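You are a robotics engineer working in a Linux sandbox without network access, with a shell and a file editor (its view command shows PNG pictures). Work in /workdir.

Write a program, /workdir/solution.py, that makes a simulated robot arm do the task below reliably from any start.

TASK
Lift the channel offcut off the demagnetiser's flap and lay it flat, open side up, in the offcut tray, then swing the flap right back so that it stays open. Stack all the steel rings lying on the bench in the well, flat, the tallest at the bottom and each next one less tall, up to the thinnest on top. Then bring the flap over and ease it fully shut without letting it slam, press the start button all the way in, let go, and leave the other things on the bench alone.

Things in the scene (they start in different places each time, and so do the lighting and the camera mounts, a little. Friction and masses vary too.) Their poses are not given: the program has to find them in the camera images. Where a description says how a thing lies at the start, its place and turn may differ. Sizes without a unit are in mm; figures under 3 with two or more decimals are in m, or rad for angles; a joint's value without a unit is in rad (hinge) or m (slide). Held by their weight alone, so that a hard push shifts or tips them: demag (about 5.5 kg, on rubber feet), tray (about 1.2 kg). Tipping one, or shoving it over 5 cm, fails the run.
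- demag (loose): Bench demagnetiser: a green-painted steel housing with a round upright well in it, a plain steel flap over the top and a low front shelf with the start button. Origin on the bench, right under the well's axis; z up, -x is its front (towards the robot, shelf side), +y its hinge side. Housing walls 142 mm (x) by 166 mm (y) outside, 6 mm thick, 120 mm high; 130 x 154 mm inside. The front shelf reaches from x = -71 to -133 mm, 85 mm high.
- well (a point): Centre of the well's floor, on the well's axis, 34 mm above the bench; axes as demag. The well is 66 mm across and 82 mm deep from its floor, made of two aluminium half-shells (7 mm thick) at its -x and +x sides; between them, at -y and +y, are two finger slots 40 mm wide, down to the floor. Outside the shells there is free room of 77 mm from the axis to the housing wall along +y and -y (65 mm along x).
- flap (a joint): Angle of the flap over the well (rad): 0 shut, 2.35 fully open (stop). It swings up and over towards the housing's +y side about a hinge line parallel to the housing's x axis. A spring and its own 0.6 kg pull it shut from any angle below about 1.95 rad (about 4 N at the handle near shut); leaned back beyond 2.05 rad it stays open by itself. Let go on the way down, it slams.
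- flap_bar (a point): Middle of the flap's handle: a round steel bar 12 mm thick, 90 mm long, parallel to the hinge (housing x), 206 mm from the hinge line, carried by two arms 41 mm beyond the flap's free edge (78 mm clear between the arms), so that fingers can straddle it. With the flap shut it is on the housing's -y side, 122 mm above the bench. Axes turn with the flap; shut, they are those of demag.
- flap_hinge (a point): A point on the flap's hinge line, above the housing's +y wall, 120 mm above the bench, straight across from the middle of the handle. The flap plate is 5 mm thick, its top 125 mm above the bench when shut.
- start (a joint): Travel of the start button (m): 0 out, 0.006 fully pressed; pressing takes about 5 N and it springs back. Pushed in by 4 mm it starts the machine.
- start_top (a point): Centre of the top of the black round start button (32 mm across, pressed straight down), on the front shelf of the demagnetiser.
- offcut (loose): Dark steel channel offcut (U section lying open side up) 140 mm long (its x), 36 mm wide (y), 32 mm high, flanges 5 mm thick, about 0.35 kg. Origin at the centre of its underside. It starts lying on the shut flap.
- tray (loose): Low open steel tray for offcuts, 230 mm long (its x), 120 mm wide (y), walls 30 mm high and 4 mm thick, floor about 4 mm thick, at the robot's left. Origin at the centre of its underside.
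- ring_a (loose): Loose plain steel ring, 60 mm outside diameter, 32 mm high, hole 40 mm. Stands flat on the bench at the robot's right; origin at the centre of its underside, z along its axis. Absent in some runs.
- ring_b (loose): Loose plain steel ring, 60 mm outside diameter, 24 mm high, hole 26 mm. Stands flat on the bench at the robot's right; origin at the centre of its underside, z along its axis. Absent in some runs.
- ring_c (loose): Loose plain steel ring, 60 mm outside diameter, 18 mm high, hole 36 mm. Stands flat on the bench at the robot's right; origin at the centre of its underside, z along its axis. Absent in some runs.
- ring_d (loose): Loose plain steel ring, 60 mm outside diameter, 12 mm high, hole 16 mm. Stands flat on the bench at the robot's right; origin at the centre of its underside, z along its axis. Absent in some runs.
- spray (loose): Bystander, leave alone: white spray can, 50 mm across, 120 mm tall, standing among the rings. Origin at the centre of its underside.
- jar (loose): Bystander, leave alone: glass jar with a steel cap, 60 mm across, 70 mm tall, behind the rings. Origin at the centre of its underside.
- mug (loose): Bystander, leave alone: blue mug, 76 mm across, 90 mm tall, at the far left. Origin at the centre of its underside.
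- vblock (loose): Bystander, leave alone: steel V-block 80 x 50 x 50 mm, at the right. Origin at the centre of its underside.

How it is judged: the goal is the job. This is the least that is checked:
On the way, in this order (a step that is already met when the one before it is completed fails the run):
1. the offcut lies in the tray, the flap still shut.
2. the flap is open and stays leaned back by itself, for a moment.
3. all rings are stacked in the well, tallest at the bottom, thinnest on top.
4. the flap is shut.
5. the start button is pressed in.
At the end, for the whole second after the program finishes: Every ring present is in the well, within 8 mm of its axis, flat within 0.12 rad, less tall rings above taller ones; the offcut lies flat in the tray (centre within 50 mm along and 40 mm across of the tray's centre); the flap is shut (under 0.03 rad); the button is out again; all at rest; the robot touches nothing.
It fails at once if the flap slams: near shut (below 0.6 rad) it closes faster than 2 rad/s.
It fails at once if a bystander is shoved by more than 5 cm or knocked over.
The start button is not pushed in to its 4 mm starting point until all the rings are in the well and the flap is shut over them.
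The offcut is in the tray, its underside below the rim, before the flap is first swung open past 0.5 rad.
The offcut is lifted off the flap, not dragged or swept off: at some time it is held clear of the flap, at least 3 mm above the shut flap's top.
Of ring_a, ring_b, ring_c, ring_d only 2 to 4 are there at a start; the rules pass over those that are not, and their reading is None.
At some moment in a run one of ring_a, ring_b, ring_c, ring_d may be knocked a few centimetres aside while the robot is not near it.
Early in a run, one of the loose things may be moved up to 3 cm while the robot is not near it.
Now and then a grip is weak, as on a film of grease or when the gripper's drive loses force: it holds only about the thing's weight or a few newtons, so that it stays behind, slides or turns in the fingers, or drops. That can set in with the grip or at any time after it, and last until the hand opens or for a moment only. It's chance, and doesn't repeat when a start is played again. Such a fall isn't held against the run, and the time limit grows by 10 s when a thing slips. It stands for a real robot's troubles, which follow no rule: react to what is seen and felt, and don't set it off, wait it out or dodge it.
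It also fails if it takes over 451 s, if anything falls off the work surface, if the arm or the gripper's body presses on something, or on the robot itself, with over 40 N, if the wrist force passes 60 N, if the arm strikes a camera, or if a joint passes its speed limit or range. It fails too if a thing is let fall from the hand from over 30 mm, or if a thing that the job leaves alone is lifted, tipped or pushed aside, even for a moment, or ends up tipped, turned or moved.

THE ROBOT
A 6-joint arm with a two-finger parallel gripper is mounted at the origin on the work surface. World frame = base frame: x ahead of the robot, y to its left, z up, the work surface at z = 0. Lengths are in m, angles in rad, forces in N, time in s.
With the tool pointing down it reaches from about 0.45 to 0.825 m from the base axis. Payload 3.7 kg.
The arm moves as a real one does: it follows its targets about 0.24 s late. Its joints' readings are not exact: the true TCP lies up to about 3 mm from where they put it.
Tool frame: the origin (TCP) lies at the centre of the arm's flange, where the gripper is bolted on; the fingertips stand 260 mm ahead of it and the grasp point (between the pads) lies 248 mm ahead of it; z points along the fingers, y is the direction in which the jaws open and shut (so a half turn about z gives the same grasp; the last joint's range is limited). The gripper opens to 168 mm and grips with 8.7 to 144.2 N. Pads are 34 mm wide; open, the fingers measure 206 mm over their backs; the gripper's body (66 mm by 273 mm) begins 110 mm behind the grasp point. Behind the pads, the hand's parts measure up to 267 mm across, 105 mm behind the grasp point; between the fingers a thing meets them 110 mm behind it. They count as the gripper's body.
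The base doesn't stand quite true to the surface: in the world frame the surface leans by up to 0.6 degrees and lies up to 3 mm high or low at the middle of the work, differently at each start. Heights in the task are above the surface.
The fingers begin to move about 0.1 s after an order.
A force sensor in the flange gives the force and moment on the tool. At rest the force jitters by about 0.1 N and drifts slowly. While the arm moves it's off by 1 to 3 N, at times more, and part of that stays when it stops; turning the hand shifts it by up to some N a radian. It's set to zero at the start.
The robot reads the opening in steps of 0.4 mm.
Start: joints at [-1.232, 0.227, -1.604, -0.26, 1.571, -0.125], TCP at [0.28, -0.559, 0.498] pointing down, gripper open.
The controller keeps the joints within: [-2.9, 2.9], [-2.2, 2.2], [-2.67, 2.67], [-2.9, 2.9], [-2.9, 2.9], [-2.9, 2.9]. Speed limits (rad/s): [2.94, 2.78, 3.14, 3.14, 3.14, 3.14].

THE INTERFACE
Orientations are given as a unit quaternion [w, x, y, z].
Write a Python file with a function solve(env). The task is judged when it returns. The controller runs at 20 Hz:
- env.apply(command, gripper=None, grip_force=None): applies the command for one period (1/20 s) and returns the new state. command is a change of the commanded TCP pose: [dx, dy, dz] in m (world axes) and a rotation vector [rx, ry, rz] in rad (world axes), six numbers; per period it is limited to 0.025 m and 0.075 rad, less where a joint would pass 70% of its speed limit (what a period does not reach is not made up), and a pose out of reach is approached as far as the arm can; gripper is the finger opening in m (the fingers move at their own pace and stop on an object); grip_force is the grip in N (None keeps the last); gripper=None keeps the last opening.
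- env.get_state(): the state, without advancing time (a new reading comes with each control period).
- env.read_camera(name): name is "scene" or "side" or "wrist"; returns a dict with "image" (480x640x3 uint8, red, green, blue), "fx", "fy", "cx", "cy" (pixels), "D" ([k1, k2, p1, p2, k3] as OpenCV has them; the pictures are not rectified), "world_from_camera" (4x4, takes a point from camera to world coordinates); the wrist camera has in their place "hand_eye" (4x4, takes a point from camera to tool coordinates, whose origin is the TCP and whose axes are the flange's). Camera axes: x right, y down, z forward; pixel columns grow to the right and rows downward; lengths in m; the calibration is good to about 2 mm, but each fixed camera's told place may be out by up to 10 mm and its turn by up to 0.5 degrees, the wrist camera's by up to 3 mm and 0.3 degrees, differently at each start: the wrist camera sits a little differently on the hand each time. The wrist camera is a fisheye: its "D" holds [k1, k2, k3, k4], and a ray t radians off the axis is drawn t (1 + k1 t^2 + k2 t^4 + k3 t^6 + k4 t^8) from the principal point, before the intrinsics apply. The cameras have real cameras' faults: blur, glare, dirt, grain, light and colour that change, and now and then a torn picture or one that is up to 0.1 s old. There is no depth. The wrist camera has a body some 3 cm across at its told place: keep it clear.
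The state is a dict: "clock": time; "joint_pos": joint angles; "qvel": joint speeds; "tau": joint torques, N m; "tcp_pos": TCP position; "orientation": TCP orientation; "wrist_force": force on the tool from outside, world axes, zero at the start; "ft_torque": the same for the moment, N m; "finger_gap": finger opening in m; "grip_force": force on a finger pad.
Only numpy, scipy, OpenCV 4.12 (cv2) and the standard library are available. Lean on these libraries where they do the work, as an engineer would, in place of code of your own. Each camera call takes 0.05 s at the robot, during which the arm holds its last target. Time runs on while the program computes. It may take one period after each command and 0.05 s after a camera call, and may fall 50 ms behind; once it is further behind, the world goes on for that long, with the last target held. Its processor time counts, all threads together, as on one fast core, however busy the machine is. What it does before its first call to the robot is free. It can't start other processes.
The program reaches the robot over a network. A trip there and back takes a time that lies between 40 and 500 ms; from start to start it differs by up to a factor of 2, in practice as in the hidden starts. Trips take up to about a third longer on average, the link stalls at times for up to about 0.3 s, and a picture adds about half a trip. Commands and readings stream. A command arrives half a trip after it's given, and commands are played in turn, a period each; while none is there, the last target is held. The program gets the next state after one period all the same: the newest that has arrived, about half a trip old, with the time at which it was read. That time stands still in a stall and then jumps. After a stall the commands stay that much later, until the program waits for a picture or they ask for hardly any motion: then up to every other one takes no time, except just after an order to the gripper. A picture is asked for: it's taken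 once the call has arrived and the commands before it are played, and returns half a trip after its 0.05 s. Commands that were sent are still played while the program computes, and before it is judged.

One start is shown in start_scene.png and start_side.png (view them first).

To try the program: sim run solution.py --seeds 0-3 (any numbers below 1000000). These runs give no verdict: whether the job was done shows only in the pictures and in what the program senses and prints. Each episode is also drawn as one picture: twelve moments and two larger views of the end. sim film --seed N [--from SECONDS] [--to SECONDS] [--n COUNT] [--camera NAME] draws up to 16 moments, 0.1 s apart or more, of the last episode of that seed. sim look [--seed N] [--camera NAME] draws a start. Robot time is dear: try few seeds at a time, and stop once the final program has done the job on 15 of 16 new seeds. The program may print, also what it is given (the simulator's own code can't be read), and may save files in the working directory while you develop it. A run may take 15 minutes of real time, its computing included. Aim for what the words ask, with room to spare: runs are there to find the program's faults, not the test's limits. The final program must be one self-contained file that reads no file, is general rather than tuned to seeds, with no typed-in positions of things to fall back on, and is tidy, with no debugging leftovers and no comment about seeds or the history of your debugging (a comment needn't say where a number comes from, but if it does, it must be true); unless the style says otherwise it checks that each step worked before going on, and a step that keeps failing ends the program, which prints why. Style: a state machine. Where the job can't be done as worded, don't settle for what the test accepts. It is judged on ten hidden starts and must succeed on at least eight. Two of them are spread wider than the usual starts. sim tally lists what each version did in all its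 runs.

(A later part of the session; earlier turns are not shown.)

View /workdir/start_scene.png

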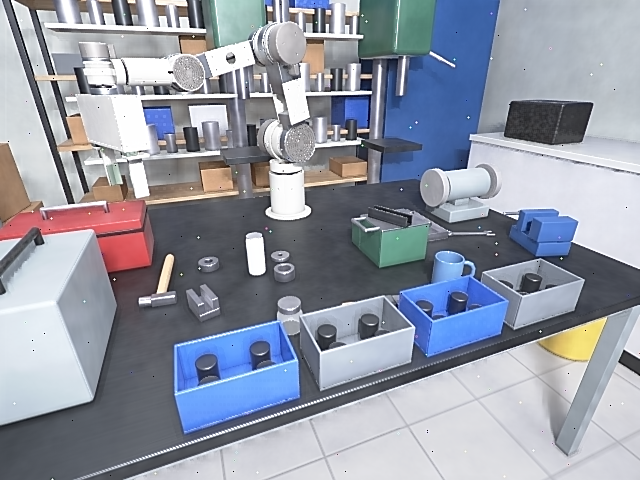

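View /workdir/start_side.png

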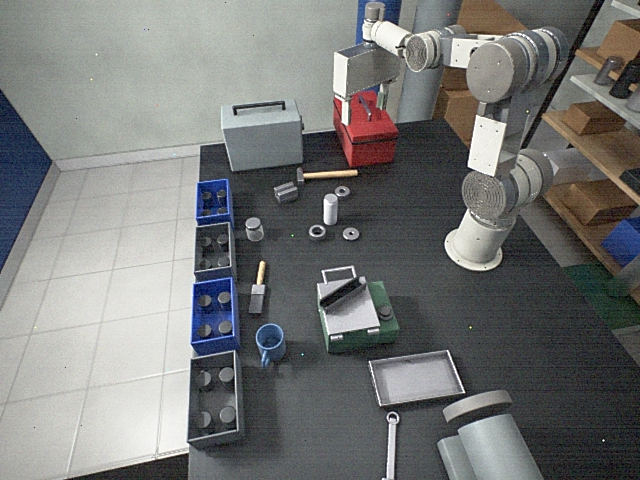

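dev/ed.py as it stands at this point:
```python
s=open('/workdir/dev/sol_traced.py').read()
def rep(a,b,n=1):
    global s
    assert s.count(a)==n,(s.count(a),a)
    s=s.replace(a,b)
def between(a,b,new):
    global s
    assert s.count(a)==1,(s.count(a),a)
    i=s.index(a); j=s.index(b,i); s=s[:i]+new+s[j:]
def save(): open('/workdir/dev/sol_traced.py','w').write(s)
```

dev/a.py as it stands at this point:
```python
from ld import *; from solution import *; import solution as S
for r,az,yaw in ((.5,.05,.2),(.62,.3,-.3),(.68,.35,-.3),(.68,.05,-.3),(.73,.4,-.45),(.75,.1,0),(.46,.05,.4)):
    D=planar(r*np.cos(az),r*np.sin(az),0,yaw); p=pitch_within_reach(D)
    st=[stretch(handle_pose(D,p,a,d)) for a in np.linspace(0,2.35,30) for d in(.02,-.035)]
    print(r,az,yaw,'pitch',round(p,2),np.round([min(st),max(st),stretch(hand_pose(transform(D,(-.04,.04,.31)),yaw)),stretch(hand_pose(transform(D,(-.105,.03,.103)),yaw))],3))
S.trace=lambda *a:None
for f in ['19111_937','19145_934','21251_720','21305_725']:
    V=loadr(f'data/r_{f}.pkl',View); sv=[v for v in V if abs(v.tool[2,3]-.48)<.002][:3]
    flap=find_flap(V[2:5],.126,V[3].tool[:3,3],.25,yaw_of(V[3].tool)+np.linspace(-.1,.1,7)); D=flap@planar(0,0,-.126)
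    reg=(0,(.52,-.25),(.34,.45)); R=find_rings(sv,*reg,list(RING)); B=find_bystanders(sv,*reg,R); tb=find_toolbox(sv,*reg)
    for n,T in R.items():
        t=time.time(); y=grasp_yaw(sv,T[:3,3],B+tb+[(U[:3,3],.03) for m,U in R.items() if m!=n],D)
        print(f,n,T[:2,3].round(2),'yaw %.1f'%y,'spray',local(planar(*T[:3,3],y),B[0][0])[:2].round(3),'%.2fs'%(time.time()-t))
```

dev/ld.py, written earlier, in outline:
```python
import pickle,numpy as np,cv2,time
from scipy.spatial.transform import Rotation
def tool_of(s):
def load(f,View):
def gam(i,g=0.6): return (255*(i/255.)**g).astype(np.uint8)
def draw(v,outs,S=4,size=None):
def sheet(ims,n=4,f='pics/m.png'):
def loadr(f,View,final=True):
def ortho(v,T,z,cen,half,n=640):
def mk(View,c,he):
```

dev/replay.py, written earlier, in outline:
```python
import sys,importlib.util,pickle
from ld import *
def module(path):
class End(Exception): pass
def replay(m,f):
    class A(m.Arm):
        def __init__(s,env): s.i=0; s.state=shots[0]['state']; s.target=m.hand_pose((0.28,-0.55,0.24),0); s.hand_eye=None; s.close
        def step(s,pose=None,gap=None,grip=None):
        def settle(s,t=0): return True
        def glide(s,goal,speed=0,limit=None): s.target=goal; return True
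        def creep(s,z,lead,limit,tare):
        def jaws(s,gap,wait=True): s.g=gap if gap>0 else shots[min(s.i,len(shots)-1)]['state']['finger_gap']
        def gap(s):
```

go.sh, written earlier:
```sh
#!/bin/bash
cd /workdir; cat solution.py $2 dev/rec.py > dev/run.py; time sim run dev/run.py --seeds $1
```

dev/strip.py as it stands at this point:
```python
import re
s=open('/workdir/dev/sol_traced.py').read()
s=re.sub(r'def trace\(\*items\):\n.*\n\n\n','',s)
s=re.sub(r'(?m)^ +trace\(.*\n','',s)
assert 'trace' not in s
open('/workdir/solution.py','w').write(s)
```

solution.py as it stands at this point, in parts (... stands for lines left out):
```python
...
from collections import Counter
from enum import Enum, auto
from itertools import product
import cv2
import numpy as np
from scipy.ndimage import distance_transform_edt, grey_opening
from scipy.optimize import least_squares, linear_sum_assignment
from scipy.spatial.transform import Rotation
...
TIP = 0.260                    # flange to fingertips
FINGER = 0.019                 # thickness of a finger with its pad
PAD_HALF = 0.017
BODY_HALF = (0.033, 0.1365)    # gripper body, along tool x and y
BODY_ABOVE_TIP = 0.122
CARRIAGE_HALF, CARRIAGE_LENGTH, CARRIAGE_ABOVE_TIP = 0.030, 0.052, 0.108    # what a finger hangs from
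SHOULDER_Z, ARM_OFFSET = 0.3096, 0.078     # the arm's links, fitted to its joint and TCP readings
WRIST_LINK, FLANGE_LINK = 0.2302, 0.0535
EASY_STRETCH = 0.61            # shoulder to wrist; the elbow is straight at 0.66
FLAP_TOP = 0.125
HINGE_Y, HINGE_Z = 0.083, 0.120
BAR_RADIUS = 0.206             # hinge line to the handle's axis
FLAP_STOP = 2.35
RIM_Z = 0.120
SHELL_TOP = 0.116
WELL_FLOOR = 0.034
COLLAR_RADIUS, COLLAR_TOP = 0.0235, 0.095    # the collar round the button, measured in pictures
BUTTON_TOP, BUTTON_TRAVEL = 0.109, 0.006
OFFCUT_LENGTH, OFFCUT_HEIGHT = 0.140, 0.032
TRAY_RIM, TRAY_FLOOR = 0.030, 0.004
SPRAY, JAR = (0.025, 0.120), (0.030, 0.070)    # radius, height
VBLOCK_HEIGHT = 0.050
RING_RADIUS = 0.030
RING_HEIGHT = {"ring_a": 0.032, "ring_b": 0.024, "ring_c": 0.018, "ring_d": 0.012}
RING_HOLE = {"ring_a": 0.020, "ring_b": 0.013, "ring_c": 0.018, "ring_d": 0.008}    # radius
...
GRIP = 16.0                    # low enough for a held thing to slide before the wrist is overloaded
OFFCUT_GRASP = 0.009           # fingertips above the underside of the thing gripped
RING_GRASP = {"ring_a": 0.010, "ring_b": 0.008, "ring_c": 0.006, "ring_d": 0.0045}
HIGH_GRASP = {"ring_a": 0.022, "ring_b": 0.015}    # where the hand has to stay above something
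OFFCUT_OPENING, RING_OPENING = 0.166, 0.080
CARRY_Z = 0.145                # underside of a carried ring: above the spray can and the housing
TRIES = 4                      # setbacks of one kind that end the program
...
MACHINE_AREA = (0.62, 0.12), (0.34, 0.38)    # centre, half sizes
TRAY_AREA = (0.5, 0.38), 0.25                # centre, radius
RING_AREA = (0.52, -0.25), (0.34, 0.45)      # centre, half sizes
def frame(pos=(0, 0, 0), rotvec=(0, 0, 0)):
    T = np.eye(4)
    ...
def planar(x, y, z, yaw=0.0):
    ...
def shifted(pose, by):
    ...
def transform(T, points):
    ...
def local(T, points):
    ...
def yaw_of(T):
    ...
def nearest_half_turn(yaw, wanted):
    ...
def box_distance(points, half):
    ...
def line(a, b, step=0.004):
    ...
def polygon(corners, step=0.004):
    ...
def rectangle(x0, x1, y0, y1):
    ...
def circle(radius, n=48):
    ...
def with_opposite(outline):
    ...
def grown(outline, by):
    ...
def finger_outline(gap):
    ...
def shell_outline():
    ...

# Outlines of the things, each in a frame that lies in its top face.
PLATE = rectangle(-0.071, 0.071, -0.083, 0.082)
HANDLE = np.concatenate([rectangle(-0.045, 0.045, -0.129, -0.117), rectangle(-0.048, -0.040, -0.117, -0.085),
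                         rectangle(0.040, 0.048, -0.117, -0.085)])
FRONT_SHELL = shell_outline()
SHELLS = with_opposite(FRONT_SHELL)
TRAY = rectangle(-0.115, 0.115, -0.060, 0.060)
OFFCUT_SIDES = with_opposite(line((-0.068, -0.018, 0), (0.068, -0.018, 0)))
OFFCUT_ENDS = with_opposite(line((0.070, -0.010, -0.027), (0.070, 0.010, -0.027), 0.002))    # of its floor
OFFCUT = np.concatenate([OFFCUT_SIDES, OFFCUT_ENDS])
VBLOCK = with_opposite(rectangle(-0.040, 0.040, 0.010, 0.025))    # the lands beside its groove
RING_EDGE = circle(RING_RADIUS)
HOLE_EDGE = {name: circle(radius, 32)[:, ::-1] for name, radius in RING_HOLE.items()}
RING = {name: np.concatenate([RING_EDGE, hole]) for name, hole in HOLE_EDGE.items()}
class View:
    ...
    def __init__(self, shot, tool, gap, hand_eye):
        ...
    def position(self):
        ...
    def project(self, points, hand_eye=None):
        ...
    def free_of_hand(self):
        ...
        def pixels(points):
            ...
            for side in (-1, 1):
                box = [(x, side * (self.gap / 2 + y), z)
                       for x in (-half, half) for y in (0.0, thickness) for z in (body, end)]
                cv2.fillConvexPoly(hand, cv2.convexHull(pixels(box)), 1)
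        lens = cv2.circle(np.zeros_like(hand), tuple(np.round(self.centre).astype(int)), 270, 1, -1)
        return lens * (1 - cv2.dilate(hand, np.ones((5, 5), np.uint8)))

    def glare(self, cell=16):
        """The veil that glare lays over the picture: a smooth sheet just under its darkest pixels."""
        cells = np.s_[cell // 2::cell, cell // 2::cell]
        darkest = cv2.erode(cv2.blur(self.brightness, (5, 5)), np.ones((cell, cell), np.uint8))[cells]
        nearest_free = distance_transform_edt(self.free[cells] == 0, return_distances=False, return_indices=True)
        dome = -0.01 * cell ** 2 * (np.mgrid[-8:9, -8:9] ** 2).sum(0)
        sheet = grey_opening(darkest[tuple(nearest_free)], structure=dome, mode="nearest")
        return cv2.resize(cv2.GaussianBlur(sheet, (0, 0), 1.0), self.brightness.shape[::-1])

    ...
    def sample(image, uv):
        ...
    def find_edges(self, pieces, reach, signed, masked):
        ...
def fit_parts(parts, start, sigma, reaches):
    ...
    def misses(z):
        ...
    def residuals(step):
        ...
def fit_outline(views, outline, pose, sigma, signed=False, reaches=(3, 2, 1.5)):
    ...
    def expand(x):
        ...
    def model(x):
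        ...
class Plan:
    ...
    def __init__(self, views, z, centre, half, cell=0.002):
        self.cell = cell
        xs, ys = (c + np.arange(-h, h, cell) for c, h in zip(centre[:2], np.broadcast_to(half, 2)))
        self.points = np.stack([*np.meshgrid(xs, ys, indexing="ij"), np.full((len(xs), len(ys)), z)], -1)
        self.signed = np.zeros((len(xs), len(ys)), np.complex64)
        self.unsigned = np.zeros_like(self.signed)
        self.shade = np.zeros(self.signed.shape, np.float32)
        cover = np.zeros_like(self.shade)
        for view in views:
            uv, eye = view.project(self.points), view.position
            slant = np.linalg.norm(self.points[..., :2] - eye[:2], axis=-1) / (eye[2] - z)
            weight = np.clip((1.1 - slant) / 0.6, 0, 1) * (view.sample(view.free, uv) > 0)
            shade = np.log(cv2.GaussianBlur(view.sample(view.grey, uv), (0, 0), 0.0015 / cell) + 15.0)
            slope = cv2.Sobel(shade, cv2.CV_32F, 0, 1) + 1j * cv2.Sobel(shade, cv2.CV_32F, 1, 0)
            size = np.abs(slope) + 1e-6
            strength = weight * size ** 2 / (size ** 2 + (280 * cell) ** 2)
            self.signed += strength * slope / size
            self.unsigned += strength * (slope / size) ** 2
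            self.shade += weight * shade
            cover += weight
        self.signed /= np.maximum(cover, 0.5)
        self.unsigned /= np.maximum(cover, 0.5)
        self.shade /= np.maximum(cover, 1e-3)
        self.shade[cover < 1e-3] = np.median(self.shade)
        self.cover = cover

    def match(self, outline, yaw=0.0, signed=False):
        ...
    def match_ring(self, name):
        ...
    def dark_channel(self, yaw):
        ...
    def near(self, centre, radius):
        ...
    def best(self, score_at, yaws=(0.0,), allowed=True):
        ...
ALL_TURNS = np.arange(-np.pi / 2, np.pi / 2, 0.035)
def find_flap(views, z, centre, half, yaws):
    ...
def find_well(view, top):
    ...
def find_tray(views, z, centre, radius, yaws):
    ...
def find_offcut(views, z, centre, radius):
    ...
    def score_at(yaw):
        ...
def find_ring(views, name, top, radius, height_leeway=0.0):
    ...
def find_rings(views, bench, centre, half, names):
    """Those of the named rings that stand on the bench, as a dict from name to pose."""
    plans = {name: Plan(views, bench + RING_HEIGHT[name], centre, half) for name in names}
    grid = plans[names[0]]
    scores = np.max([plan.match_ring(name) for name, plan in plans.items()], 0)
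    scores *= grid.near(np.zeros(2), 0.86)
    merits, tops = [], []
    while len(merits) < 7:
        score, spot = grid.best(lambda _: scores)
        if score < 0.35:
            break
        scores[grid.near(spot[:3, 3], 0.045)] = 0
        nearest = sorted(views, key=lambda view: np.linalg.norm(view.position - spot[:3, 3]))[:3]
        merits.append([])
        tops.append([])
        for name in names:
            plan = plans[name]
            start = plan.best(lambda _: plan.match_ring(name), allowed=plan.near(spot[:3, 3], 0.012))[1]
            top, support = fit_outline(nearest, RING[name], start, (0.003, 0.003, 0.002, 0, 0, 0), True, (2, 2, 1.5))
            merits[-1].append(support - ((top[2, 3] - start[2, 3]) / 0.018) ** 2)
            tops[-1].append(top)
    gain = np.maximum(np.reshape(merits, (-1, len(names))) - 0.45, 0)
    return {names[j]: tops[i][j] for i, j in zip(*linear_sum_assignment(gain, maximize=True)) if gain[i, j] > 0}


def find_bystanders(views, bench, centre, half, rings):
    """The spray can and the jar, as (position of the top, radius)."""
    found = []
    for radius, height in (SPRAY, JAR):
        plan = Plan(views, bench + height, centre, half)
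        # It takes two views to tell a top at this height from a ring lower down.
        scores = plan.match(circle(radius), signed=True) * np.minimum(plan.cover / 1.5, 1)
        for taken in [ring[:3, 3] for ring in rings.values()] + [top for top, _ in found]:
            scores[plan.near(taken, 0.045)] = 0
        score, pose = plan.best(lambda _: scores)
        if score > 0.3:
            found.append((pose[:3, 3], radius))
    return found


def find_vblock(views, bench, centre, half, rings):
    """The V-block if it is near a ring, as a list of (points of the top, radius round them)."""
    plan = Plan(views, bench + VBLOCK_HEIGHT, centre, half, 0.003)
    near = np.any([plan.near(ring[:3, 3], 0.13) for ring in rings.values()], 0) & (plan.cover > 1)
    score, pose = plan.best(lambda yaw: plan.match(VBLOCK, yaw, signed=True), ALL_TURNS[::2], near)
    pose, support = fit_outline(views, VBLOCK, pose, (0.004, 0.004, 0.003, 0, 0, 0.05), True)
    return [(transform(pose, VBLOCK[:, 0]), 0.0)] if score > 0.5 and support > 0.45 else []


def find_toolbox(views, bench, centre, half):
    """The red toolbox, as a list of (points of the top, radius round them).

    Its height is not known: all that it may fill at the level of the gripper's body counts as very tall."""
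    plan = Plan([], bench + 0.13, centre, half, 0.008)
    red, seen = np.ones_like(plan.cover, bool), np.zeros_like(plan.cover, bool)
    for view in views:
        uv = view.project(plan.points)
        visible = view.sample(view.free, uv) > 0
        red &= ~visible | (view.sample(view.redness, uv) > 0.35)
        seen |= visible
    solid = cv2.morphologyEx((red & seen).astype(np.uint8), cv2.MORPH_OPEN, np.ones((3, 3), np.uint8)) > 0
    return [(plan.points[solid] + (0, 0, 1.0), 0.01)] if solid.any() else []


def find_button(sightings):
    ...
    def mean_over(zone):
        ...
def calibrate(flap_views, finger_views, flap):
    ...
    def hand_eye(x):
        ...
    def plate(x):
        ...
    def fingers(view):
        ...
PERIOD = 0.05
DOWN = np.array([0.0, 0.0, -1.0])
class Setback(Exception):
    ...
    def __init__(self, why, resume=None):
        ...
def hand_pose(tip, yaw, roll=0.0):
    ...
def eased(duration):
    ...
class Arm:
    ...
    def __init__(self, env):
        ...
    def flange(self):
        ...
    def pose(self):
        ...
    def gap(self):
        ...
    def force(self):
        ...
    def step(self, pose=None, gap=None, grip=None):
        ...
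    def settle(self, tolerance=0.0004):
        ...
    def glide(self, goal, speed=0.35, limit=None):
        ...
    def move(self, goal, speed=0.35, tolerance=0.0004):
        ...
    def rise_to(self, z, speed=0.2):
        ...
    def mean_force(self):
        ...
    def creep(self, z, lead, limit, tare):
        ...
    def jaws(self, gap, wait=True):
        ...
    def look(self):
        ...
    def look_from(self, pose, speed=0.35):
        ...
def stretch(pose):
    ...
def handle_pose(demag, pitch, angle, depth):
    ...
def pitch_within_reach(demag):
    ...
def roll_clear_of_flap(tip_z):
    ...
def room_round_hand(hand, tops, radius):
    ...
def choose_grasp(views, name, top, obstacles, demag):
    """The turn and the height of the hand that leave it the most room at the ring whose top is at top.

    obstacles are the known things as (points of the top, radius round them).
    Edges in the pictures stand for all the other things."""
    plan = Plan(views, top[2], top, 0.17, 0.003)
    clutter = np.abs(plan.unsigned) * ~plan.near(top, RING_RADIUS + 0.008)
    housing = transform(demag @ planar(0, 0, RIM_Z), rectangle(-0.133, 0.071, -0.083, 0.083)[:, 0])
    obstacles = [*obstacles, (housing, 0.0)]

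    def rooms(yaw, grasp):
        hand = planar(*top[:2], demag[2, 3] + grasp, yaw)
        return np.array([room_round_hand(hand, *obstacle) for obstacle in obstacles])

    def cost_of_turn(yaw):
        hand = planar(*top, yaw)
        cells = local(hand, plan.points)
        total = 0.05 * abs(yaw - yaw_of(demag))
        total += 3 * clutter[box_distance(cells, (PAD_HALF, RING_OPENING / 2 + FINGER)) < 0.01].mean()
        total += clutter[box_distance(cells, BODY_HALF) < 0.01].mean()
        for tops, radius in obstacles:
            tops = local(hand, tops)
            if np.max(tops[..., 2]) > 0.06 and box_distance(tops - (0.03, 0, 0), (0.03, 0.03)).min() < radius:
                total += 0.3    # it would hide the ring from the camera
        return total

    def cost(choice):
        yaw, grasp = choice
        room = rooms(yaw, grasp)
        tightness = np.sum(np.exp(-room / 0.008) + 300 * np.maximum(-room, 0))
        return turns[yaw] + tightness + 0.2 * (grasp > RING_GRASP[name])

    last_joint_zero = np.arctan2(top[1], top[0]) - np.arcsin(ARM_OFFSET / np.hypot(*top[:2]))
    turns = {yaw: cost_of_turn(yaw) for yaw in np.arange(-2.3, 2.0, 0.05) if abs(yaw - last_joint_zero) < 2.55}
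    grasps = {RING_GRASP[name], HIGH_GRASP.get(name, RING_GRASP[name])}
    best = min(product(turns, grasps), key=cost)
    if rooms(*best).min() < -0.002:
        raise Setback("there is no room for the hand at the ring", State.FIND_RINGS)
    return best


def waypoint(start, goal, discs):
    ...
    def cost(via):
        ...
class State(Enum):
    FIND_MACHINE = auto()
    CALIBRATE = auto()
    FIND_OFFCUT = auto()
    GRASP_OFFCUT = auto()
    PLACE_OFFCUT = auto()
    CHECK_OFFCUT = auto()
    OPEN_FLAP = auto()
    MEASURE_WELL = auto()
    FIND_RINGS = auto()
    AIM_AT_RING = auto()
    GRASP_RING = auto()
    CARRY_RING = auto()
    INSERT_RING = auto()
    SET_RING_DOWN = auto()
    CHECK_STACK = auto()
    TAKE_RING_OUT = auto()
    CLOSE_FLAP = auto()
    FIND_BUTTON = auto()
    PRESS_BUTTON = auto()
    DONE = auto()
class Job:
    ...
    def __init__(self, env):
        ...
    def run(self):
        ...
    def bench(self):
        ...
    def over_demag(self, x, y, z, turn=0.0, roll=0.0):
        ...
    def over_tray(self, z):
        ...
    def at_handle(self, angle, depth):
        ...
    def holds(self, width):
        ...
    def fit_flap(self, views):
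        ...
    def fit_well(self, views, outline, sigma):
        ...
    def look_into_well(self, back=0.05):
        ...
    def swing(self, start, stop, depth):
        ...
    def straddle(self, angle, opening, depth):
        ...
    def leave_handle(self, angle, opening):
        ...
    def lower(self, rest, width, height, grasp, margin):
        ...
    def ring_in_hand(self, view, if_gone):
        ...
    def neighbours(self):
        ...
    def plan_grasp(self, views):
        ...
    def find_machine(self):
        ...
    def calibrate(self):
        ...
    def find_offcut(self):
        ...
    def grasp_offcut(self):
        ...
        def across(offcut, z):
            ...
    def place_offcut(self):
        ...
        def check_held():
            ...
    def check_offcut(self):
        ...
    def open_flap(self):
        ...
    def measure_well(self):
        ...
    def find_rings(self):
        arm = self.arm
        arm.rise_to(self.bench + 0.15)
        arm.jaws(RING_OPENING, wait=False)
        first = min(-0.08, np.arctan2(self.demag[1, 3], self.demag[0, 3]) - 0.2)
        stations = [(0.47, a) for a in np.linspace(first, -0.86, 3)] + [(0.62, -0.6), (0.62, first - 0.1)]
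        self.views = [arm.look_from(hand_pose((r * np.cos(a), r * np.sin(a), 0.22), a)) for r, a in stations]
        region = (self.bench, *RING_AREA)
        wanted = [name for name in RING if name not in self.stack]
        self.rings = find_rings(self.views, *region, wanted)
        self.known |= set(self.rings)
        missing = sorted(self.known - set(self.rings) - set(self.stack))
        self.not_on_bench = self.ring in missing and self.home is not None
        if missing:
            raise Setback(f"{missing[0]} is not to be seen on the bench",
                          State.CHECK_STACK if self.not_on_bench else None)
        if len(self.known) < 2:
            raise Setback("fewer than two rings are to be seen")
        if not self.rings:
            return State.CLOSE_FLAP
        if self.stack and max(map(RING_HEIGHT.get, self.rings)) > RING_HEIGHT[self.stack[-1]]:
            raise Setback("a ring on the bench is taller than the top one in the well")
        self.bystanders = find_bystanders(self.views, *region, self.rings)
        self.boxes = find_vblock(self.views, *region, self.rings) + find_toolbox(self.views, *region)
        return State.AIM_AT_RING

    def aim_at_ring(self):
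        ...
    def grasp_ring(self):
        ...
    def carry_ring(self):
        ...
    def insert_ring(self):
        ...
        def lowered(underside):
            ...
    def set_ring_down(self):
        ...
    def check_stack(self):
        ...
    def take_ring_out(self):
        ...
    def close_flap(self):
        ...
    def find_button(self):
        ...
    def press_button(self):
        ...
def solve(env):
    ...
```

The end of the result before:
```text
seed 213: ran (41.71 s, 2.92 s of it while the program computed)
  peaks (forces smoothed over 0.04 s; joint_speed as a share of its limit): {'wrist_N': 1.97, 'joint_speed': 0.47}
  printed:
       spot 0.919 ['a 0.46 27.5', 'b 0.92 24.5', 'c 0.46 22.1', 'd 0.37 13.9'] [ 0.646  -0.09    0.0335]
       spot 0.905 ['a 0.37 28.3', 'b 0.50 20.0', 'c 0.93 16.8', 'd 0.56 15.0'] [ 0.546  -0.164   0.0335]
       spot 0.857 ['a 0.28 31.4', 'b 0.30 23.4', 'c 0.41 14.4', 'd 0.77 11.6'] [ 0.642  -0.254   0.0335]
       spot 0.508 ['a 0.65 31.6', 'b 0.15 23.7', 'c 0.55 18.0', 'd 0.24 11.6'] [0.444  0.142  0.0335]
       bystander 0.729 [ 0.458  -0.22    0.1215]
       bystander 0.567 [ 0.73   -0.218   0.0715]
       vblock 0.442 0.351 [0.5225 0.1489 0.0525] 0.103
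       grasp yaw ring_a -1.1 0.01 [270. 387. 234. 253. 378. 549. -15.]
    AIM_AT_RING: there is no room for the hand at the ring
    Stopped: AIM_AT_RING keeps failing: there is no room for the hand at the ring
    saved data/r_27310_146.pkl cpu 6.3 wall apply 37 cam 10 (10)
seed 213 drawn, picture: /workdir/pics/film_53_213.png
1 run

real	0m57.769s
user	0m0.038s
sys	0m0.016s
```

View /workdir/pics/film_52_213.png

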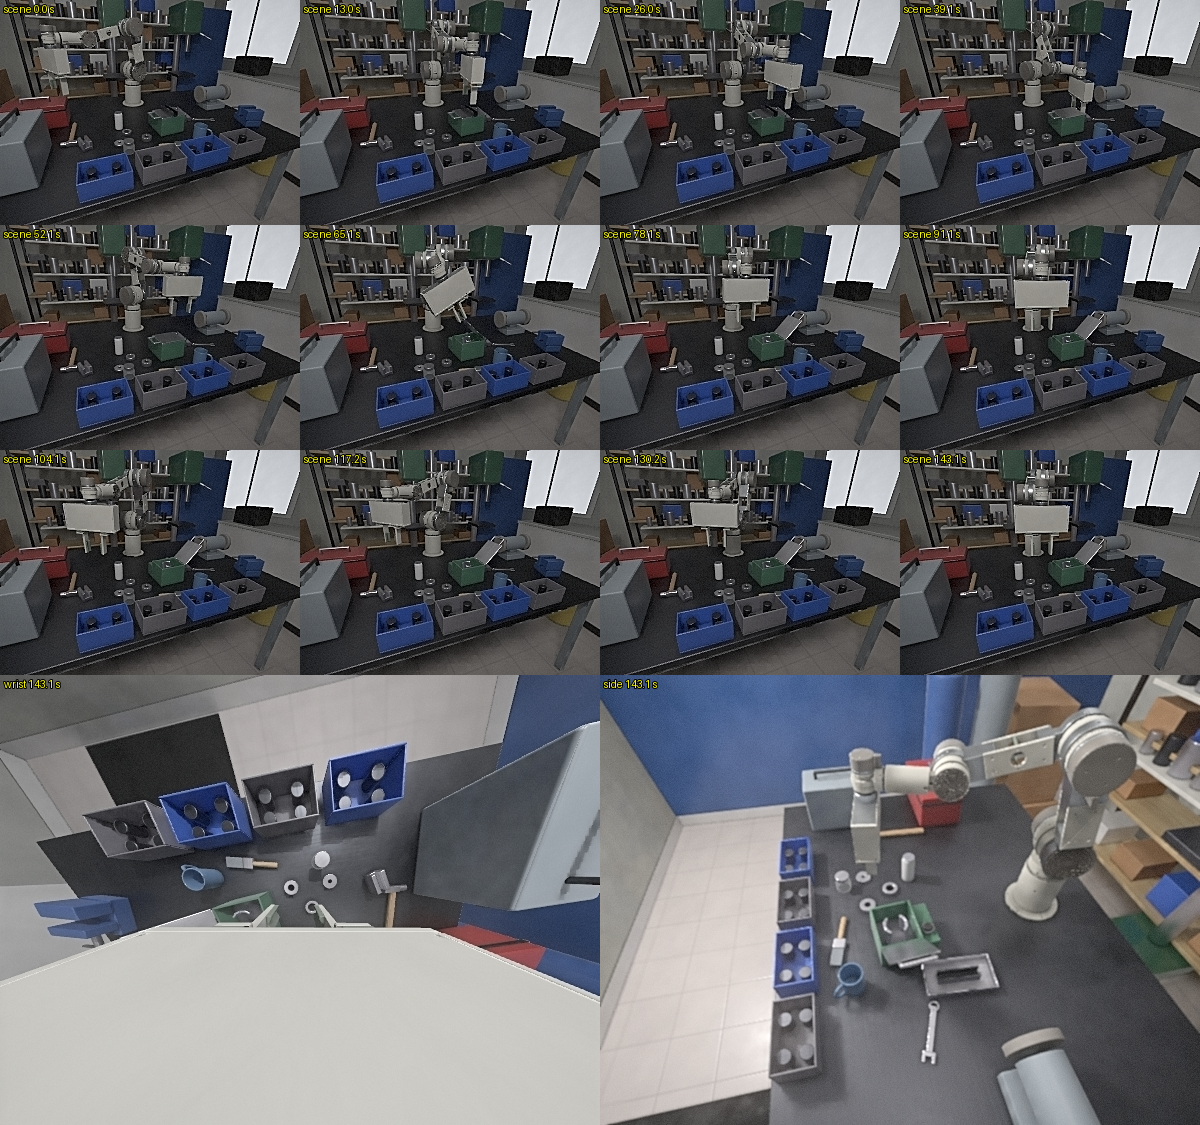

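```bash
cd /workdir && cat > dev/e69.py <<'E'
from ed import *
rep('''TRAY = rectangle(''','''HOUSING = rectangle(-0.133, 0.071, -0.083, 0.083)    # with its shelf
TRAY = rectangle(''')
rep("housing = transform(demag @ planar(0, 0, RIM_Z), rectangle(-0.133, 0.071, -0.083, 0.083)[:, 0])\n    obstacles = [*obstacles, (housing, 0.0)]",
    "obstacles = [*obstacles, (transform(demag @ planar(0, 0, RIM_Z), HOUSING[:, 0]), 0.0)]")
rep('''    def glare(self,''','''    def ignore(self, points):
        """Takes the convex thing with these points out of the free pixels."""
        cv2.fillConvexPoly(self.free, cv2.convexHull(np.round(self.project(points)).astype(np.int32)), 0)

    def glare(self,''')
rep('''    scores *= grid.near(np.zeros(2), 0.86)
''','''    scores *= grid.near(np.zeros(2), 0.86) * grid.seen_twice
''')
rep('''        # It takes two views to tell a top at this height from a ring lower down.
        scores = plan.match(circle(radius), signed=True) * np.minimum(plan.cover / 1.5, 1)
''','''        scores = plan.match(circle(radius), signed=True) * plan.seen_twice
''')
rep('''        self.cover = cover
''','''        # It takes two views to tell a thing at this height from a smaller one higher up or a larger one lower down.
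        self.seen_twice = np.minimum(cover / 1.5, 1)
''')
rep("for ring in rings.values()], 0) & (plan.cover > 1)","for ring in rings.values()], 0) & (plan.seen_twice > 0.7)")
rep("red, seen = np.ones_like(plan.cover, bool), np.zeros_like(plan.cover, bool)","red, seen = np.ones_like(plan.shade, bool), np.zeros_like(plan.shade, bool)")
rep('''        region = (self.bench''','''        for view in self.views:    # the collar round the button looks like a ring
            view.ignore(transform(self.demag, np.vstack([HOUSING[:, 0], HOUSING[:, 0] + (0, 0, RIM_Z)])))
        region = (self.bench''')
save()
E
python3 dev/e69.py && python3 dev/strip.py && grep -n "\.cover" solution.py; awk 'length>120{print FILENAME": "FNR": "length}' solution.py
cat > dev/t84.py <<'E'
from ld import *
import replay
m=replay.module('dev/sol_traced.py')
V=loadr('data/r_27310_146.pkl',m.View); S=V[5:10]
flap=m.find_flap(V[:2], m.FLAP_TOP, (0.62, 0.12), (0.34, 0.38), np.arange(-1.0, 1.0, 0.035))
flap,_=m.fit_outline(V[2:5],m.PLATE,flap,(0.005,0.005,0.003,0,0,0.05),reaches=(5,3,2,1.5)); D=flap@m.planar(0,0,-m.FLAP_TOP); print(D[:3,3])
print(list(m.find_rings(S,D[2,3],*m.RING_AREA,list(m.RING))))
for v in S: v.ignore(m.transform(D,np.vstack([m.HOUSING[:,0],m.HOUSING[:,0]+(0,0,.12)])))
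print(list(m.find_rings(S,D[2,3],*m.RING_AREA,list(m.RING))))
P=m.Plan(S,0.02,*m.RING_AREA); print('y',P.points[0,::-25,1]); 
for i in range(339,0,-25): print('%.2f'%P.points[i,0,0],P.seen_twice[i,::-25].round(1))
E
python3 dev/t84.py
```

```text
   flap match 0.579 0.56
[0.5675 0.0859 0.0017]
   spot 0.919 ['a 0.46 27.4', 'b 0.92 24.4', 'c 0.47 22.1', 'd 0.38 13.9'] [ 0.646  -0.09    0.0337]
   spot 0.905 ['a 0.36 28.4', 'b 0.52 20.0', 'c 0.93 16.7', 'd 0.55 14.9'] [ 0.546  -0.164   0.0337]
   spot 0.857 ['a 0.28 31.4', 'b 0.30 23.4', 'c 0.41 14.3', 'd 0.78 11.5'] [ 0.642  -0.254   0.0337]
['ring_b', 'ring_c', 'ring_d']
   spot 0.919 ['a 0.46 27.4', 'b 0.92 24.4', 'c 0.47 22.1', 'd 0.38 13.9'] [ 0.646  -0.09    0.0337]
   spot 0.905 ['a 0.36 28.4', 'b 0.52 20.0', 'c 0.93 16.7', 'd 0.55 14.9'] [ 0.546  -0.164   0.0337]
   spot 0.857 ['a 0.28 31.4', 'b 0.30 23.4', 'c 0.41 14.3', 'd 0.78 11.5'] [ 0.642  -0.254   0.0337]
['ring_b', 'ring_c', 'ring_d']
y [ 0.198  0.148  0.098  0.048 -0.002 -0.052 -0.102 -0.152 -0.202 -0.252 -0.302 -0.352 -0.402 -0.452 -0.502 -0.552 -0.602 -0.652]
0.86 [0.4 0.6 0.8 0.9 1.  1.  1.  1.  1.  1.  1.  1.  1.  0.8 0.6 0.4 0.3 0.2]
0.81 [0.6 0.8 1.  1.  1.  1.  1.  1.  1.  1.  1.  1.  1.  1.  0.9 0.6 0.4 0.3]
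0.76 [0.7 0.9 1.  1.  1.  1.  1.  1.  1.  1.  1.  1.  1.  1.  1.  1.  0.6 0.4]
0.71 [0.8 1.  1.  1.  1.  1.  1.  1.  1.  1.  1.  1.  1.  1.  1.  1.  0.9 0.6]
0.66 [0.3 0.5 0.6 0.7 1.  1.  1.  1.  1.  1.  1.  1.  1.  1.  1.  1.  1.  0.8]
0.61 [0.  0.  0.  0.  0.7 1.  1.  1.  1.  1.  1.  1.  1.  1.  1.  1.  1.  1. ]
0.56 [0.  0.  0.  0.  0.7 1.  1.  1.  1.  1.  1.  1.  1.  1.  1.  1.  1.  1. ]
0.51 [0. 0. 0. 0. 0. 1. 1. 1. 1. 1. 1. 1. 1. 1. 1. 1. 1. 1.]
0.46 [0. 0. 0. 0. 0. 1. 1. 1. 1. 1. 1. 1. 1. 1. 1. 1. 1. 1.]
0.41 [0.  0.  0.  0.  0.7 0.7 0.  1.  1.  1.  1.  1.  1.  1.  1.  1.  1.  1. ]
0.36 [0.  0.  0.  0.6 0.7 0.7 0.7 0.7 1.  1.  1.  1.  1.  1.  1.  1.  1.  1. ]
0.31 [0.  0.  0.  0.  0.  0.  0.  0.  0.7 0.7 1.  1.  1.  1.  1.  1.  1.  0.9]
0.26 [0.  0.  0.  0.  0.  0.  0.  0.  0.  0.7 0.7 1.  1.  1.  1.  1.  1.  0.7]
0.21 [0.  0.  0.  0.  0.  0.  0.  0.  0.  0.  0.7 0.  1.  1.  0.9 0.8 0.8 0.6]
```

```bash
cd /workdir && cat >> dev/t84.py <<'E'
r=np.hypot(*np.moveaxis(P.points[...,:2],-1,0)); a=np.arctan2(P.points[...,1],P.points[...,0])
for r0 in (0.42,0.44,0.46,0.5): 
    k=(r>r0)&(r<0.8)&(a<-0.12)&(a>-1.0); print(r0,P.seen_twice[k].min(),(P.seen_twice[k]<0.6).mean())
E
python3 dev/t84.py | tail -4
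cat > dev/short4.py <<'E'


def _offcut(self):
    arm, flap = self.arm, self.bench + FLAP_TOP
    print("demag", self.demag[:3, 3], round(yaw_of(self.demag), 2), "pitch", pitch_within_reach(self.demag), "tray", self.tray[:2, 3], round(yaw_of(self.tray), 2))
    find_button(self.sightings)
    view = arm.look_from(hand_pose((*self.offcut[:2, 3], flap + 0.055), nearest_half_turn(yaw_of(self.offcut) + np.pi / 2, -0.8)) @ frame((-0.07, 0, 0)))
    find_offcut([view], flap, self.offcut[:3, 3], 0.04)
    arm.rise_to(0.25)
    return State.FIND_RINGS
def _aim(self):
    for name in sorted(self.rings):
        self.ring = name; self.plan_grasp(self.views); self.rings.pop(name)
    return State.DONE
Job.grasp_offcut, Job.aim_at_ring = _offcut, _aim
TRIES = 1
E
dev/go.sh 310-321 dev/short4.py 2>&1 | grep -v "^ *[0-9.]* [A-Z_]*$" | grep -v "peaks\|printed\|Done\|drawn" | sed -E 's/calibration \[.*\]/calibration/' | cut -c1-125
```

```text
0.42 0.0 0.00445106766799349
0.44 0.6666667 0.0
0.46 1.0 0.0
0.5 1.0 0.0
seed 310: ran (42.63 s, 3.86 s of it while the program computed)
       flap match 0.589 0.64
       tray match 0.764 0.552
       flap match 0.64 0.626
       calibration 0.858
       offcut 1.015 0.895 [0.5692 0.2447 0.1521] 0.327
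    demag [ 0.5799  0.2608 -0.0049] 0.07 pitch 0.15000000000000002 tray [0.5125 0.4713] -0.01
       button 0.566 [-107.   30.   95.]
       offcut 1.027 0.883 [0.5688 0.2445 0.1521] 0.328
       spot 0.944 ['a 0.25 30.4', 'b 0.35 20.9', 'c 0.52 15.6', 'd 0.94 13.2'] [ 0.51   -0.036   0.0271]
       spot 0.932 ['a 0.85 35.3', 'b 0.31 27.0', 'c 0.33 19.9', 'd 0.31 13.9'] [ 0.378  -0.396   0.0271]
       spot 0.883 ['a 0.48 27.5', 'b 0.50 22.6', 'c 0.87 20.1', 'd 0.47 17.2'] [ 0.646  -0.158   0.0271]
       spot 0.878 ['a 0.51 29.5', 'b 0.87 26.9', 'c 0.33 22.6', 'd 0.30 15.1'] [ 0.622  -0.302   0.0271]
       bystander 0.711 [ 0.51   -0.23    0.1151]
       bystander 0.79 [ 0.746  -0.234   0.0651]
       vblock 0.438 0.509 [ 0.6883 -0.4144  0.049 ] 0.887
       grasp yaw ring_a 0.75 0.01 [150. 315. 279. 294. 178.  80. 464.]
       grasp yaw ring_b 0.25 0.008 [ 33.  74. 118.  56. 299. 341.]
       grasp yaw ring_c 0.4 0.006 [ 95.  38.  92. 399. 198.]
       grasp yaw ring_d 0.6 0.004 [ 54. 138. 410.  74.]
    saved data/r_27479_191.pkl cpu 12.4 wall apply 67 cam 23 (11)
seed 311: ran (43.06 s, 2.62 s of it while the program computed)
       flap match 0.557 0.494
       tray match 0.89 0.747
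       flap match 0.659 0.633
       calibration 0.843
       offcut 0.889 0.813 [0.6153 0.0938 0.1555] -0.511
    demag [ 0.6319  0.0768 -0.0015] 0.07 pitch 0.0 tray [0.5088 0.4381] 0.09
       button 0.404 [-107.   30.   95.]
       offcut 0.941 0.841 [0.6136 0.094  0.1555] -0.521
       spot 0.86 ['a 0.09 32.2', 'b 0.38 19.7', 'c 0.50 16.1', 'd 0.84 14.1'] [ 0.504  -0.336   0.0305]
       spot 0.548 ['a 0.31 28.7', 'b 0.34 22.3', 'c 0.67 18.8', 'd 0.30 14.9'] [ 0.55   -0.13    0.0305]
       bystander 0.739 [ 0.498  -0.25    0.1185]
       bystander 0.836 [ 0.77   -0.13    0.0685]
       vblock 0.752 0.576 [ 0.6108 -0.377   0.051 ] 0.918
       grasp yaw ring_c 1.0 0.006 [ 70.  70. 134. 103. 401.  40.]
       grasp yaw ring_d -1.05 0.004 [ 19. 167.  47. 104. 230.]
    saved data/r_27477_189.pkl cpu 11.3 wall apply 67 cam 22 (11)
seed 312: ran (41.8 s, 3.92 s of it while the program computed)
       flap match 0.714 0.723
       tray match 0.837 0.778
       flap match 0.653 0.651
       calibration 0.892
       offcut 0.978 0.67 [ 0.5783 -0.0057  0.1534] -0.046
    demag [ 0.5808  0.009  -0.0036] -0.2 pitch 0.0 tray [0.4922 0.3787] -0.04
       button 0.439 [-107.   30.   95.]
       offcut 1.003 0.888 [ 0.5782 -0.0059  0.1534] -0.046
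       spot 0.937 ['a 0.87 36.2', 'b 0.30 24.3', 'c 0.30 21.1', 'd 0.21 13.0'] [ 0.478  -0.38    0.0284]
       spot 0.936 ['a 0.45 24.5', 'b 0.49 22.1', 'c 0.86 20.6', 'd 0.12 11.5'] [ 0.434  -0.206   0.0284]
       spot 0.924 ['a 0.59 30.0', 'b 0.92 27.4', 'c 0.37 20.1', 'd 0.35 13.4'] [ 0.426  -0.318   0.0284]
       spot 0.356 ['a 0.25 30.7', 'b 0.26 24.3', 'c 0.29 18.2', 'd 0.29 12.0'] [ 0.81   -0.004   0.0284]
       bystander 0.822 [ 0.52   -0.276   0.1164]
       bystander 0.908 [ 0.742  -0.176   0.0664]
       vblock 0.319 0.178 [ 0.4385 -0.2051  0.0476] 1.185
       grasp yaw ring_a -1.3 0.01 [ 32. 167. 118.  28.  65. 229.]
       grasp yaw ring_b -0.2 0.008 [ 25. 226.  22.  77. 131.]
       grasp yaw ring_c -1.05 0.006 [ 46. 143. 197.  41.]
    saved data/r_27478_190.pkl cpu 12.7 wall apply 65 cam 24 (11)
seed 313: ran (44.53 s, 3.1 s of it while the program computed)
       flap match 0.633 0.602
       tray match 0.618 0.747
       flap match 0.596 0.524
       calibration 0.886
       offcut 0.919 0.837 [ 0.5942 -0.0039  0.153 ] 0.218
    demag [ 0.5917  0.0069 -0.004 ] -0.04 pitch 0.0 tray [0.3935 0.4427] -0.05
       button 0.491 [-105.   30.   95.]
       offcut 0.978 0.87 [ 0.5939 -0.004   0.153 ] 0.219
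       spot 0.95 ['a 0.94 33.7', 'b 0.41 29.3', 'c 0.34 24.1', 'd 0.24 12.9'] [ 0.48  -0.42   0.028]
       spot 0.943 ['a 0.37 27.2', 'b 0.52 21.4', 'c 0.97 18.9', 'd 0.19 12.1'] [ 0.52  -0.296  0.028]
       spot 0.874 ['a 0.08 32.1', 'b 0.40 19.7', 'c 0.52 16.0', 'd 0.86 13.8'] [ 0.668 -0.138  0.028]
       bystander 0.818 [ 0.548 -0.202  0.116]
       bystander 0.784 [ 0.74  -0.198  0.066]
       vblock 0.82 0.756 [ 0.5997 -0.4557  0.048 ] 0.548
       grasp yaw ring_a -0.65 0.01 [ 65. 171.  40. 169.  61.  38. 217.]
       grasp yaw ring_c 1.35 0.006 [ 39.  94. 122.  72. 208. 172.]
       grasp yaw ring_d -1.65 0.004 [ 15.  12. 245. 392.  21.]
    saved data/r_27481_193.pkl cpu 11.6 wall apply 66 cam 27 (11)
seed 314: ran (44.6 s, 3.93 s of it while the program computed)
       flap match 0.594 0.563
       tray match 0.853 0.901
       flap match 0.619 0.531
       calibration 0.808
       offcut 0.819 0.787 [0.5862 0.0854 0.1557] -0.272
    demag [ 0.6008  0.1025 -0.0013] 0.02 pitch 0.0 tray [0.448  0.3321] 0.03
       button 0.45 [-103.   30.   95.]
       offcut 0.938 0.907 [0.5856 0.0876 0.1557] -0.273
       spot 0.93 ['a 0.08 31.7', 'b 0.36 18.9', 'c 0.51 14.9', 'd 0.95 12.9'] [ 0.674  -0.064   0.0307]
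       spot 0.925 ['a 0.82 32.4', 'b 0.39 28.3', 'c 0.31 25.2', 'd 0.21 13.0'] [ 0.646  -0.226   0.0307]
       spot 0.92 ['a 0.39 26.9', 'b 0.89 22.8', 'c 0.49 20.7', 'd 0.35 15.6'] [ 0.486  -0.348   0.0307]
       spot 0.642 ['a 0.40 31.5', 'b 0.52 23.7', 'c 0.98 16.2', 'd 0.60 12.3'] [ 0.406  -0.14    0.0307]
       bystander 0.783 [ 0.48   -0.19    0.1187]
       bystander 0.753 [ 0.746  -0.138   0.0687]
       vblock 0.328 0.413 [ 0.5824 -0.4358  0.0481] -0.038
       grasp yaw ring_a 0.05 0.01 [107.  46.  72. 107. 172. 355. 108.]
       grasp yaw ring_b -0.65 0.008 [ 42. 165. 173. 127. 127. 238.]
       grasp yaw ring_c -0.4 0.006 [ 30. 249. 156. 284.  30.]
       grasp yaw ring_d -1.1 0.004 [ 67.  40. 468.  43.]
    saved data/r_27559_450.pkl cpu 9.1 wall apply 48 cam 17 (11)
seed 315: ran (45.72 s, 3.27 s of it while the program computed)
       flap match 0.666 0.671
       tray match 0.839 0.832
       flap match 0.688 0.684
       calibration 0.882
       offcut 1.015 0.819 [0.5566 0.0832 0.1563] -0.24
    demag [ 0.5611  0.0896 -0.0007] -0.19 pitch 0.0 tray [0.5357 0.4037] 0.08
       button 0.493 [-105.   30.   95.]
       offcut 1.049 0.951 [0.556  0.0831 0.1563] -0.242
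       spot 0.915 ['a 0.11 32.3', 'b 0.29 20.0', 'c 0.50 14.7', 'd 0.91 12.3'] [ 0.522  -0.338   0.0313]
       spot 0.912 ['a 0.38 27.5', 'b 0.83 23.1', 'c 0.47 21.0', 'd 0.34 14.3'] [ 0.61   -0.358   0.0313]
       bystander 0.894 [ 0.49   -0.208   0.1193]
       bystander 0.874 [ 0.754  -0.176   0.0693]
       vblock 0.87 0.609 [ 0.6672 -0.4488  0.0476] 0.663
       grasp yaw ring_b -0.4 0.008 [110.  62.  41.  40. 195. 214.]
       grasp yaw ring_d -0.55 0.004 [ 37. 117. 112. 111. 205.]
    saved data/r_27559_453.pkl cpu 7.8 wall apply 48 cam 17 (11)
seed 316: ran (41.81 s, 3.42 s of it while the program computed)
       flap match 0.627 0.682
       tray match 0.689 0.789
       flap match 0.628 0.65
       calibration 0.913
       offcut 0.824 0.771 [0.5262 0.2193 0.1564] -0.238
    demag [ 0.5251  0.195  -0.0006] -0.06 pitch 0.05 tray [0.4154 0.388 ] 0.07
       button 0.547 [-107.   30.   95.]
       offcut 0.961 0.854 [0.5259 0.2188 0.1564] -0.236
       spot 0.956 ['a 0.42 26.3', 'b 0.52 21.8', 'c 0.92 20.3', 'd 0.41 16.2'] [ 0.512  -0.404   0.0314]
       spot 0.883 ['a 0.47 28.7', 'b 0.85 25.3', 'c 0.42 21.2', 'd 0.36 15.1'] [ 0.656  -0.004   0.0314]
       spot 0.358 ['a 0.12 30.4', 'b 0.19 23.9', 'c 0.14 17.5', 'd 0.29 13.4'] [0.766  0.054  0.0314]
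       bystander 0.729 [ 0.498  -0.256   0.1194]
       bystander 0.835 [ 0.786  -0.186   0.0694]
       vblock 0.84 0.746 [ 0.6102 -0.4489  0.0522] 0.943
       grasp yaw ring_b -0.05 0.008 [141.  83. 254. 262. 460.  37.]
       grasp yaw ring_c -1.05 0.006 [ 77. 180.  41.  69. 416.]
    saved data/r_27554_456.pkl cpu 7.9 wall apply 45 cam 15 (11)
seed 317: ran (44.21 s, 3.54 s of it while the program computed)
       flap match 0.635 0.714
       tray match 0.836 0.775
       flap match 0.687 0.667
       calibration 0.908
       offcut 0.824 0.704 [0.6446 0.0198 0.1525] -0.158
    demag [ 0.6573  0.0317 -0.0045] 0.11 pitch 0.0 tray [0.4831 0.4372] -0.09
       button 0.314 [-91.  20.  95.]
       offcut 0.959 0.798 [0.6434 0.0195 0.1525] -0.157
       spot 0.936 ['a 0.49 28.9', 'b 0.55 22.0', 'c 0.97 18.8', 'd 0.12 11.7'] [ 0.438  -0.144   0.0275]
       spot 0.929 ['a 0.54 30.1', 'b 0.85 27.9', 'c 0.36 20.2', 'd 0.34 13.8'] [ 0.54   -0.346   0.0275]
       spot 0.876 ['a 0.09 31.5', 'b 0.36 19.7', 'c 0.14 18.1', 'd 0.88 13.9'] [ 0.646  -0.21    0.0275]
       bystander 0.776 [ 0.514  -0.246   0.1155]
       bystander 0.849 [ 0.762  -0.192   0.0655]
       vblock 0.521 0.588 [ 0.6398 -0.4335  0.0472] -0.166
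       grasp yaw ring_b 1.65 0.008 [ 44. 113. 147.  95.  44. 133. 247.]
       grasp yaw ring_c -0.15 0.006 [ 33. 266. 152. 195. 231.  39.]
       grasp yaw ring_d -0.55 0.004 [ 35.  40.  73. 287.  28.]
    saved data/r_27561_459.pkl cpu 8.1 wall apply 46 cam 17 (11)
seed 318: ran (44.08 s, 3.7 s of it while the program computed)
       flap match 0.583 0.56
       tray match 0.567 0.791
       flap match 0.668 0.634
       calibration 0.885
       offcut 0.975 0.787 [0.5519 0.1485 0.1533] -0.176
    demag [ 0.5539  0.1443 -0.0037] -0.17 pitch 0.05 tray [0.3659 0.3763] 0.03
       button 0.511 [-105.   30.   95.]
       offcut 1.089 0.954 [0.5512 0.1483 0.1533] -0.173
       spot 0.901 ['a 0.41 25.1', 'b 0.50 21.6', 'c 0.87 19.7', 'd 0.45 17.0'] [ 0.632  -0.302   0.0283]
       spot 0.543 ['a 0.08 31.9', 'b 0.25 23.5', 'c 0.36 16.1', 'd 0.62 12.7'] [ 0.598  -0.072   0.0283]
       spot 0.369 ['a 0.10 32.2', 'b 0.20 22.7', 'c 0.20 17.3', 'd 0.34 11.6'] [ 0.602  -0.122   0.0283]
       bystander 0.853 [ 0.496  -0.206   0.1163]
       bystander 0.713 [ 0.744  -0.24    0.0663]
       vblock 0.798 0.75 [ 0.6064 -0.4196  0.0473] 0.708
       grasp yaw ring_c 0.45 0.006 [ 23.  65. 107.  24. 348. 217.]
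       grasp yaw ring_d 1.1 0.004 [107.  57. 227. 499.  51.]
    saved data/r_27624_711.pkl cpu 8.0 wall apply 38 cam 18 (11)
seed 319: ran (47.37 s, 4.28 s of it while the program computed)
       flap match 0.597 0.66
       tray match 0.804 0.758
       flap match 0.67 0.652
       calibration 0.891
       offcut 1.017 0.862 [0.4769 0.2443 0.1543] 0.169
    demag [ 0.4833  0.253  -0.0027] -0.09 pitch 0.1 tray [0.5464 0.4668] 0.07
       button 0.433 [-107.   30.   95.]
       offcut 0.889 0.945 [0.4766 0.2443 0.1543] 0.17
       spot 0.946 ['a 0.97 32.1', 'b 0.44 27.1', 'c 0.44 23.1', 'd 0.27 12.4'] [ 0.38   -0.318   0.0293]
       spot 0.925 ['a 0.09 31.1', 'b 0.29 19.3', 'c 0.51 13.9', 'd 0.95 11.7'] [ 0.668  -0.102   0.0293]
       spot 0.925 ['a 0.44 27.6', 'b 0.86 23.6', 'c 0.46 20.8', 'd 0.36 15.5'] [ 0.544  -0.368   0.0293]
       spot 0.715 ['a 0.40 30.5', 'b 0.54 21.8', 'c 0.97 18.1', 'd 0.66 13.7'] [ 0.436  -0.066   0.0293]
       spot 0.389 ['a 0.20 31.3', 'b 0.17 24.6', 'c 0.23 19.1', 'd 0.24 12.1'] [0.796  0.004  0.0293]
       bystander 0.839 [ 0.566  -0.236   0.1173]
       bystander 0.835 [ 0.756  -0.148   0.0673]
       vblock 0.724 0.673 [ 0.6127 -0.4659  0.0443] 0.345
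       grasp yaw ring_a 0.35 0.01 [145. 349. 281.  92. 112. 111.  77. 358.]
       grasp yaw ring_b -0.95 0.008 [ 37. 135. 134. 247.  67. 115. 435.]
       grasp yaw ring_c -0.55 0.006 [146. 257. 155. 311. 303. 105.]
       grasp yaw ring_d -0.05 0.004 [ 36.  40. 193. 397. 158.]
    saved data/r_27645_714.pkl cpu 11.5 wall apply 48 cam 22 (11)
seed 320: ran (44.3 s, 3.37 s of it while the program computed)
       flap match 0.67 0.629
       tray match 0.51 0.932
       flap match 0.685 0.671
       calibration 0.922
       offcut 0.858 0.663 [0.6114 0.2065 0.1558] 0.581
    demag [ 0.6308  0.212  -0.0012] 0.19 pitch 0.05 tray [0.344  0.3784] -0.07
       button 0.464 [-103.   30.   95.]
       offcut 0.681 0.568 [0.6128 0.2062 0.1558] 0.59
       spot 0.949 ['a 0.37 28.7', 'b 0.43 21.0', 'c 0.92 17.4', 'd 0.14 12.2'] [ 0.516  -0.206   0.0308]
       spot 0.949 ['a 0.10 31.6', 'b 0.33 23.6', 'c 0.16 18.0', 'd 0.98 12.3'] [ 0.334  -0.316   0.0308]
       bystander 0.883 [ 0.618  -0.262   0.1188]
       bystander 0.83 [ 0.722  -0.282   0.0688]
       vblock 0.285 0.124 [ 0.5123 -0.209   0.0487] 1.17
       grasp yaw ring_c 0.05 0.006 [ 41. 139. 124. 277. 175.]
       grasp yaw ring_d 0.3 0.004 [230. 318. 108. 340.]
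    saved data/r_27638_717.pkl cpu 8.8 wall apply 46 cam 18 (11)
seed 321: ran (45.5 s, 4.23 s of it while the program computed)
       flap match 0.663 0.683
       tray match 0.628 0.8
       flap match 0.668 0.666
       calibration 0.887
       offcut 1.029 0.78 [0.5852 0.0465 0.158 ] -0.355
    demag [0.5864 0.0224 0.001 ] 0.08 pitch 0.0 tray [0.3895 0.4097] -0.03
       button 0.451 [-105.   30.   95.]
       offcut 1.068 0.922 [0.5846 0.0462 0.158 ] -0.352
       spot 0.944 ['a 0.30 31.5', 'b 0.47 22.2', 'c 0.94 16.0', 'd 0.55 13.7'] [ 0.374 -0.226  0.033]
       spot 0.94 ['a 0.16 32.0', 'b 0.98 21.7', 'c 0.56 19.3', 'd 0.36 14.0'] [ 0.334 -0.306  0.033]
       spot 0.92 ['a 0.93 30.5', 'b 0.52 27.8', 'c 0.43 25.1', 'd 0.23 13.4'] [ 0.568 -0.36   0.033]
       bystander 0.723 [ 0.488 -0.276  0.121]
       bystander 0.82 [ 0.726 -0.268  0.071]
       vblock 0.347 0.474 [ 0.6381 -0.4535  0.0487] 0.251
       grasp yaw ring_a -0.25 0.01 [ 41.  67. 159. 177. 170. 156.]
       grasp yaw ring_b 0.95 0.008 [ 58. 248.  43. 126. 233.]
       grasp yaw ring_c 0.4 0.006 [ 28. 248. 151. 108.]
    saved data/r_27638_720.pkl cpu 10.0 wall apply 45 cam 16 (11)
12 run

real	4m55.725s
user	0m0.061s
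sys	0m0.024s
```

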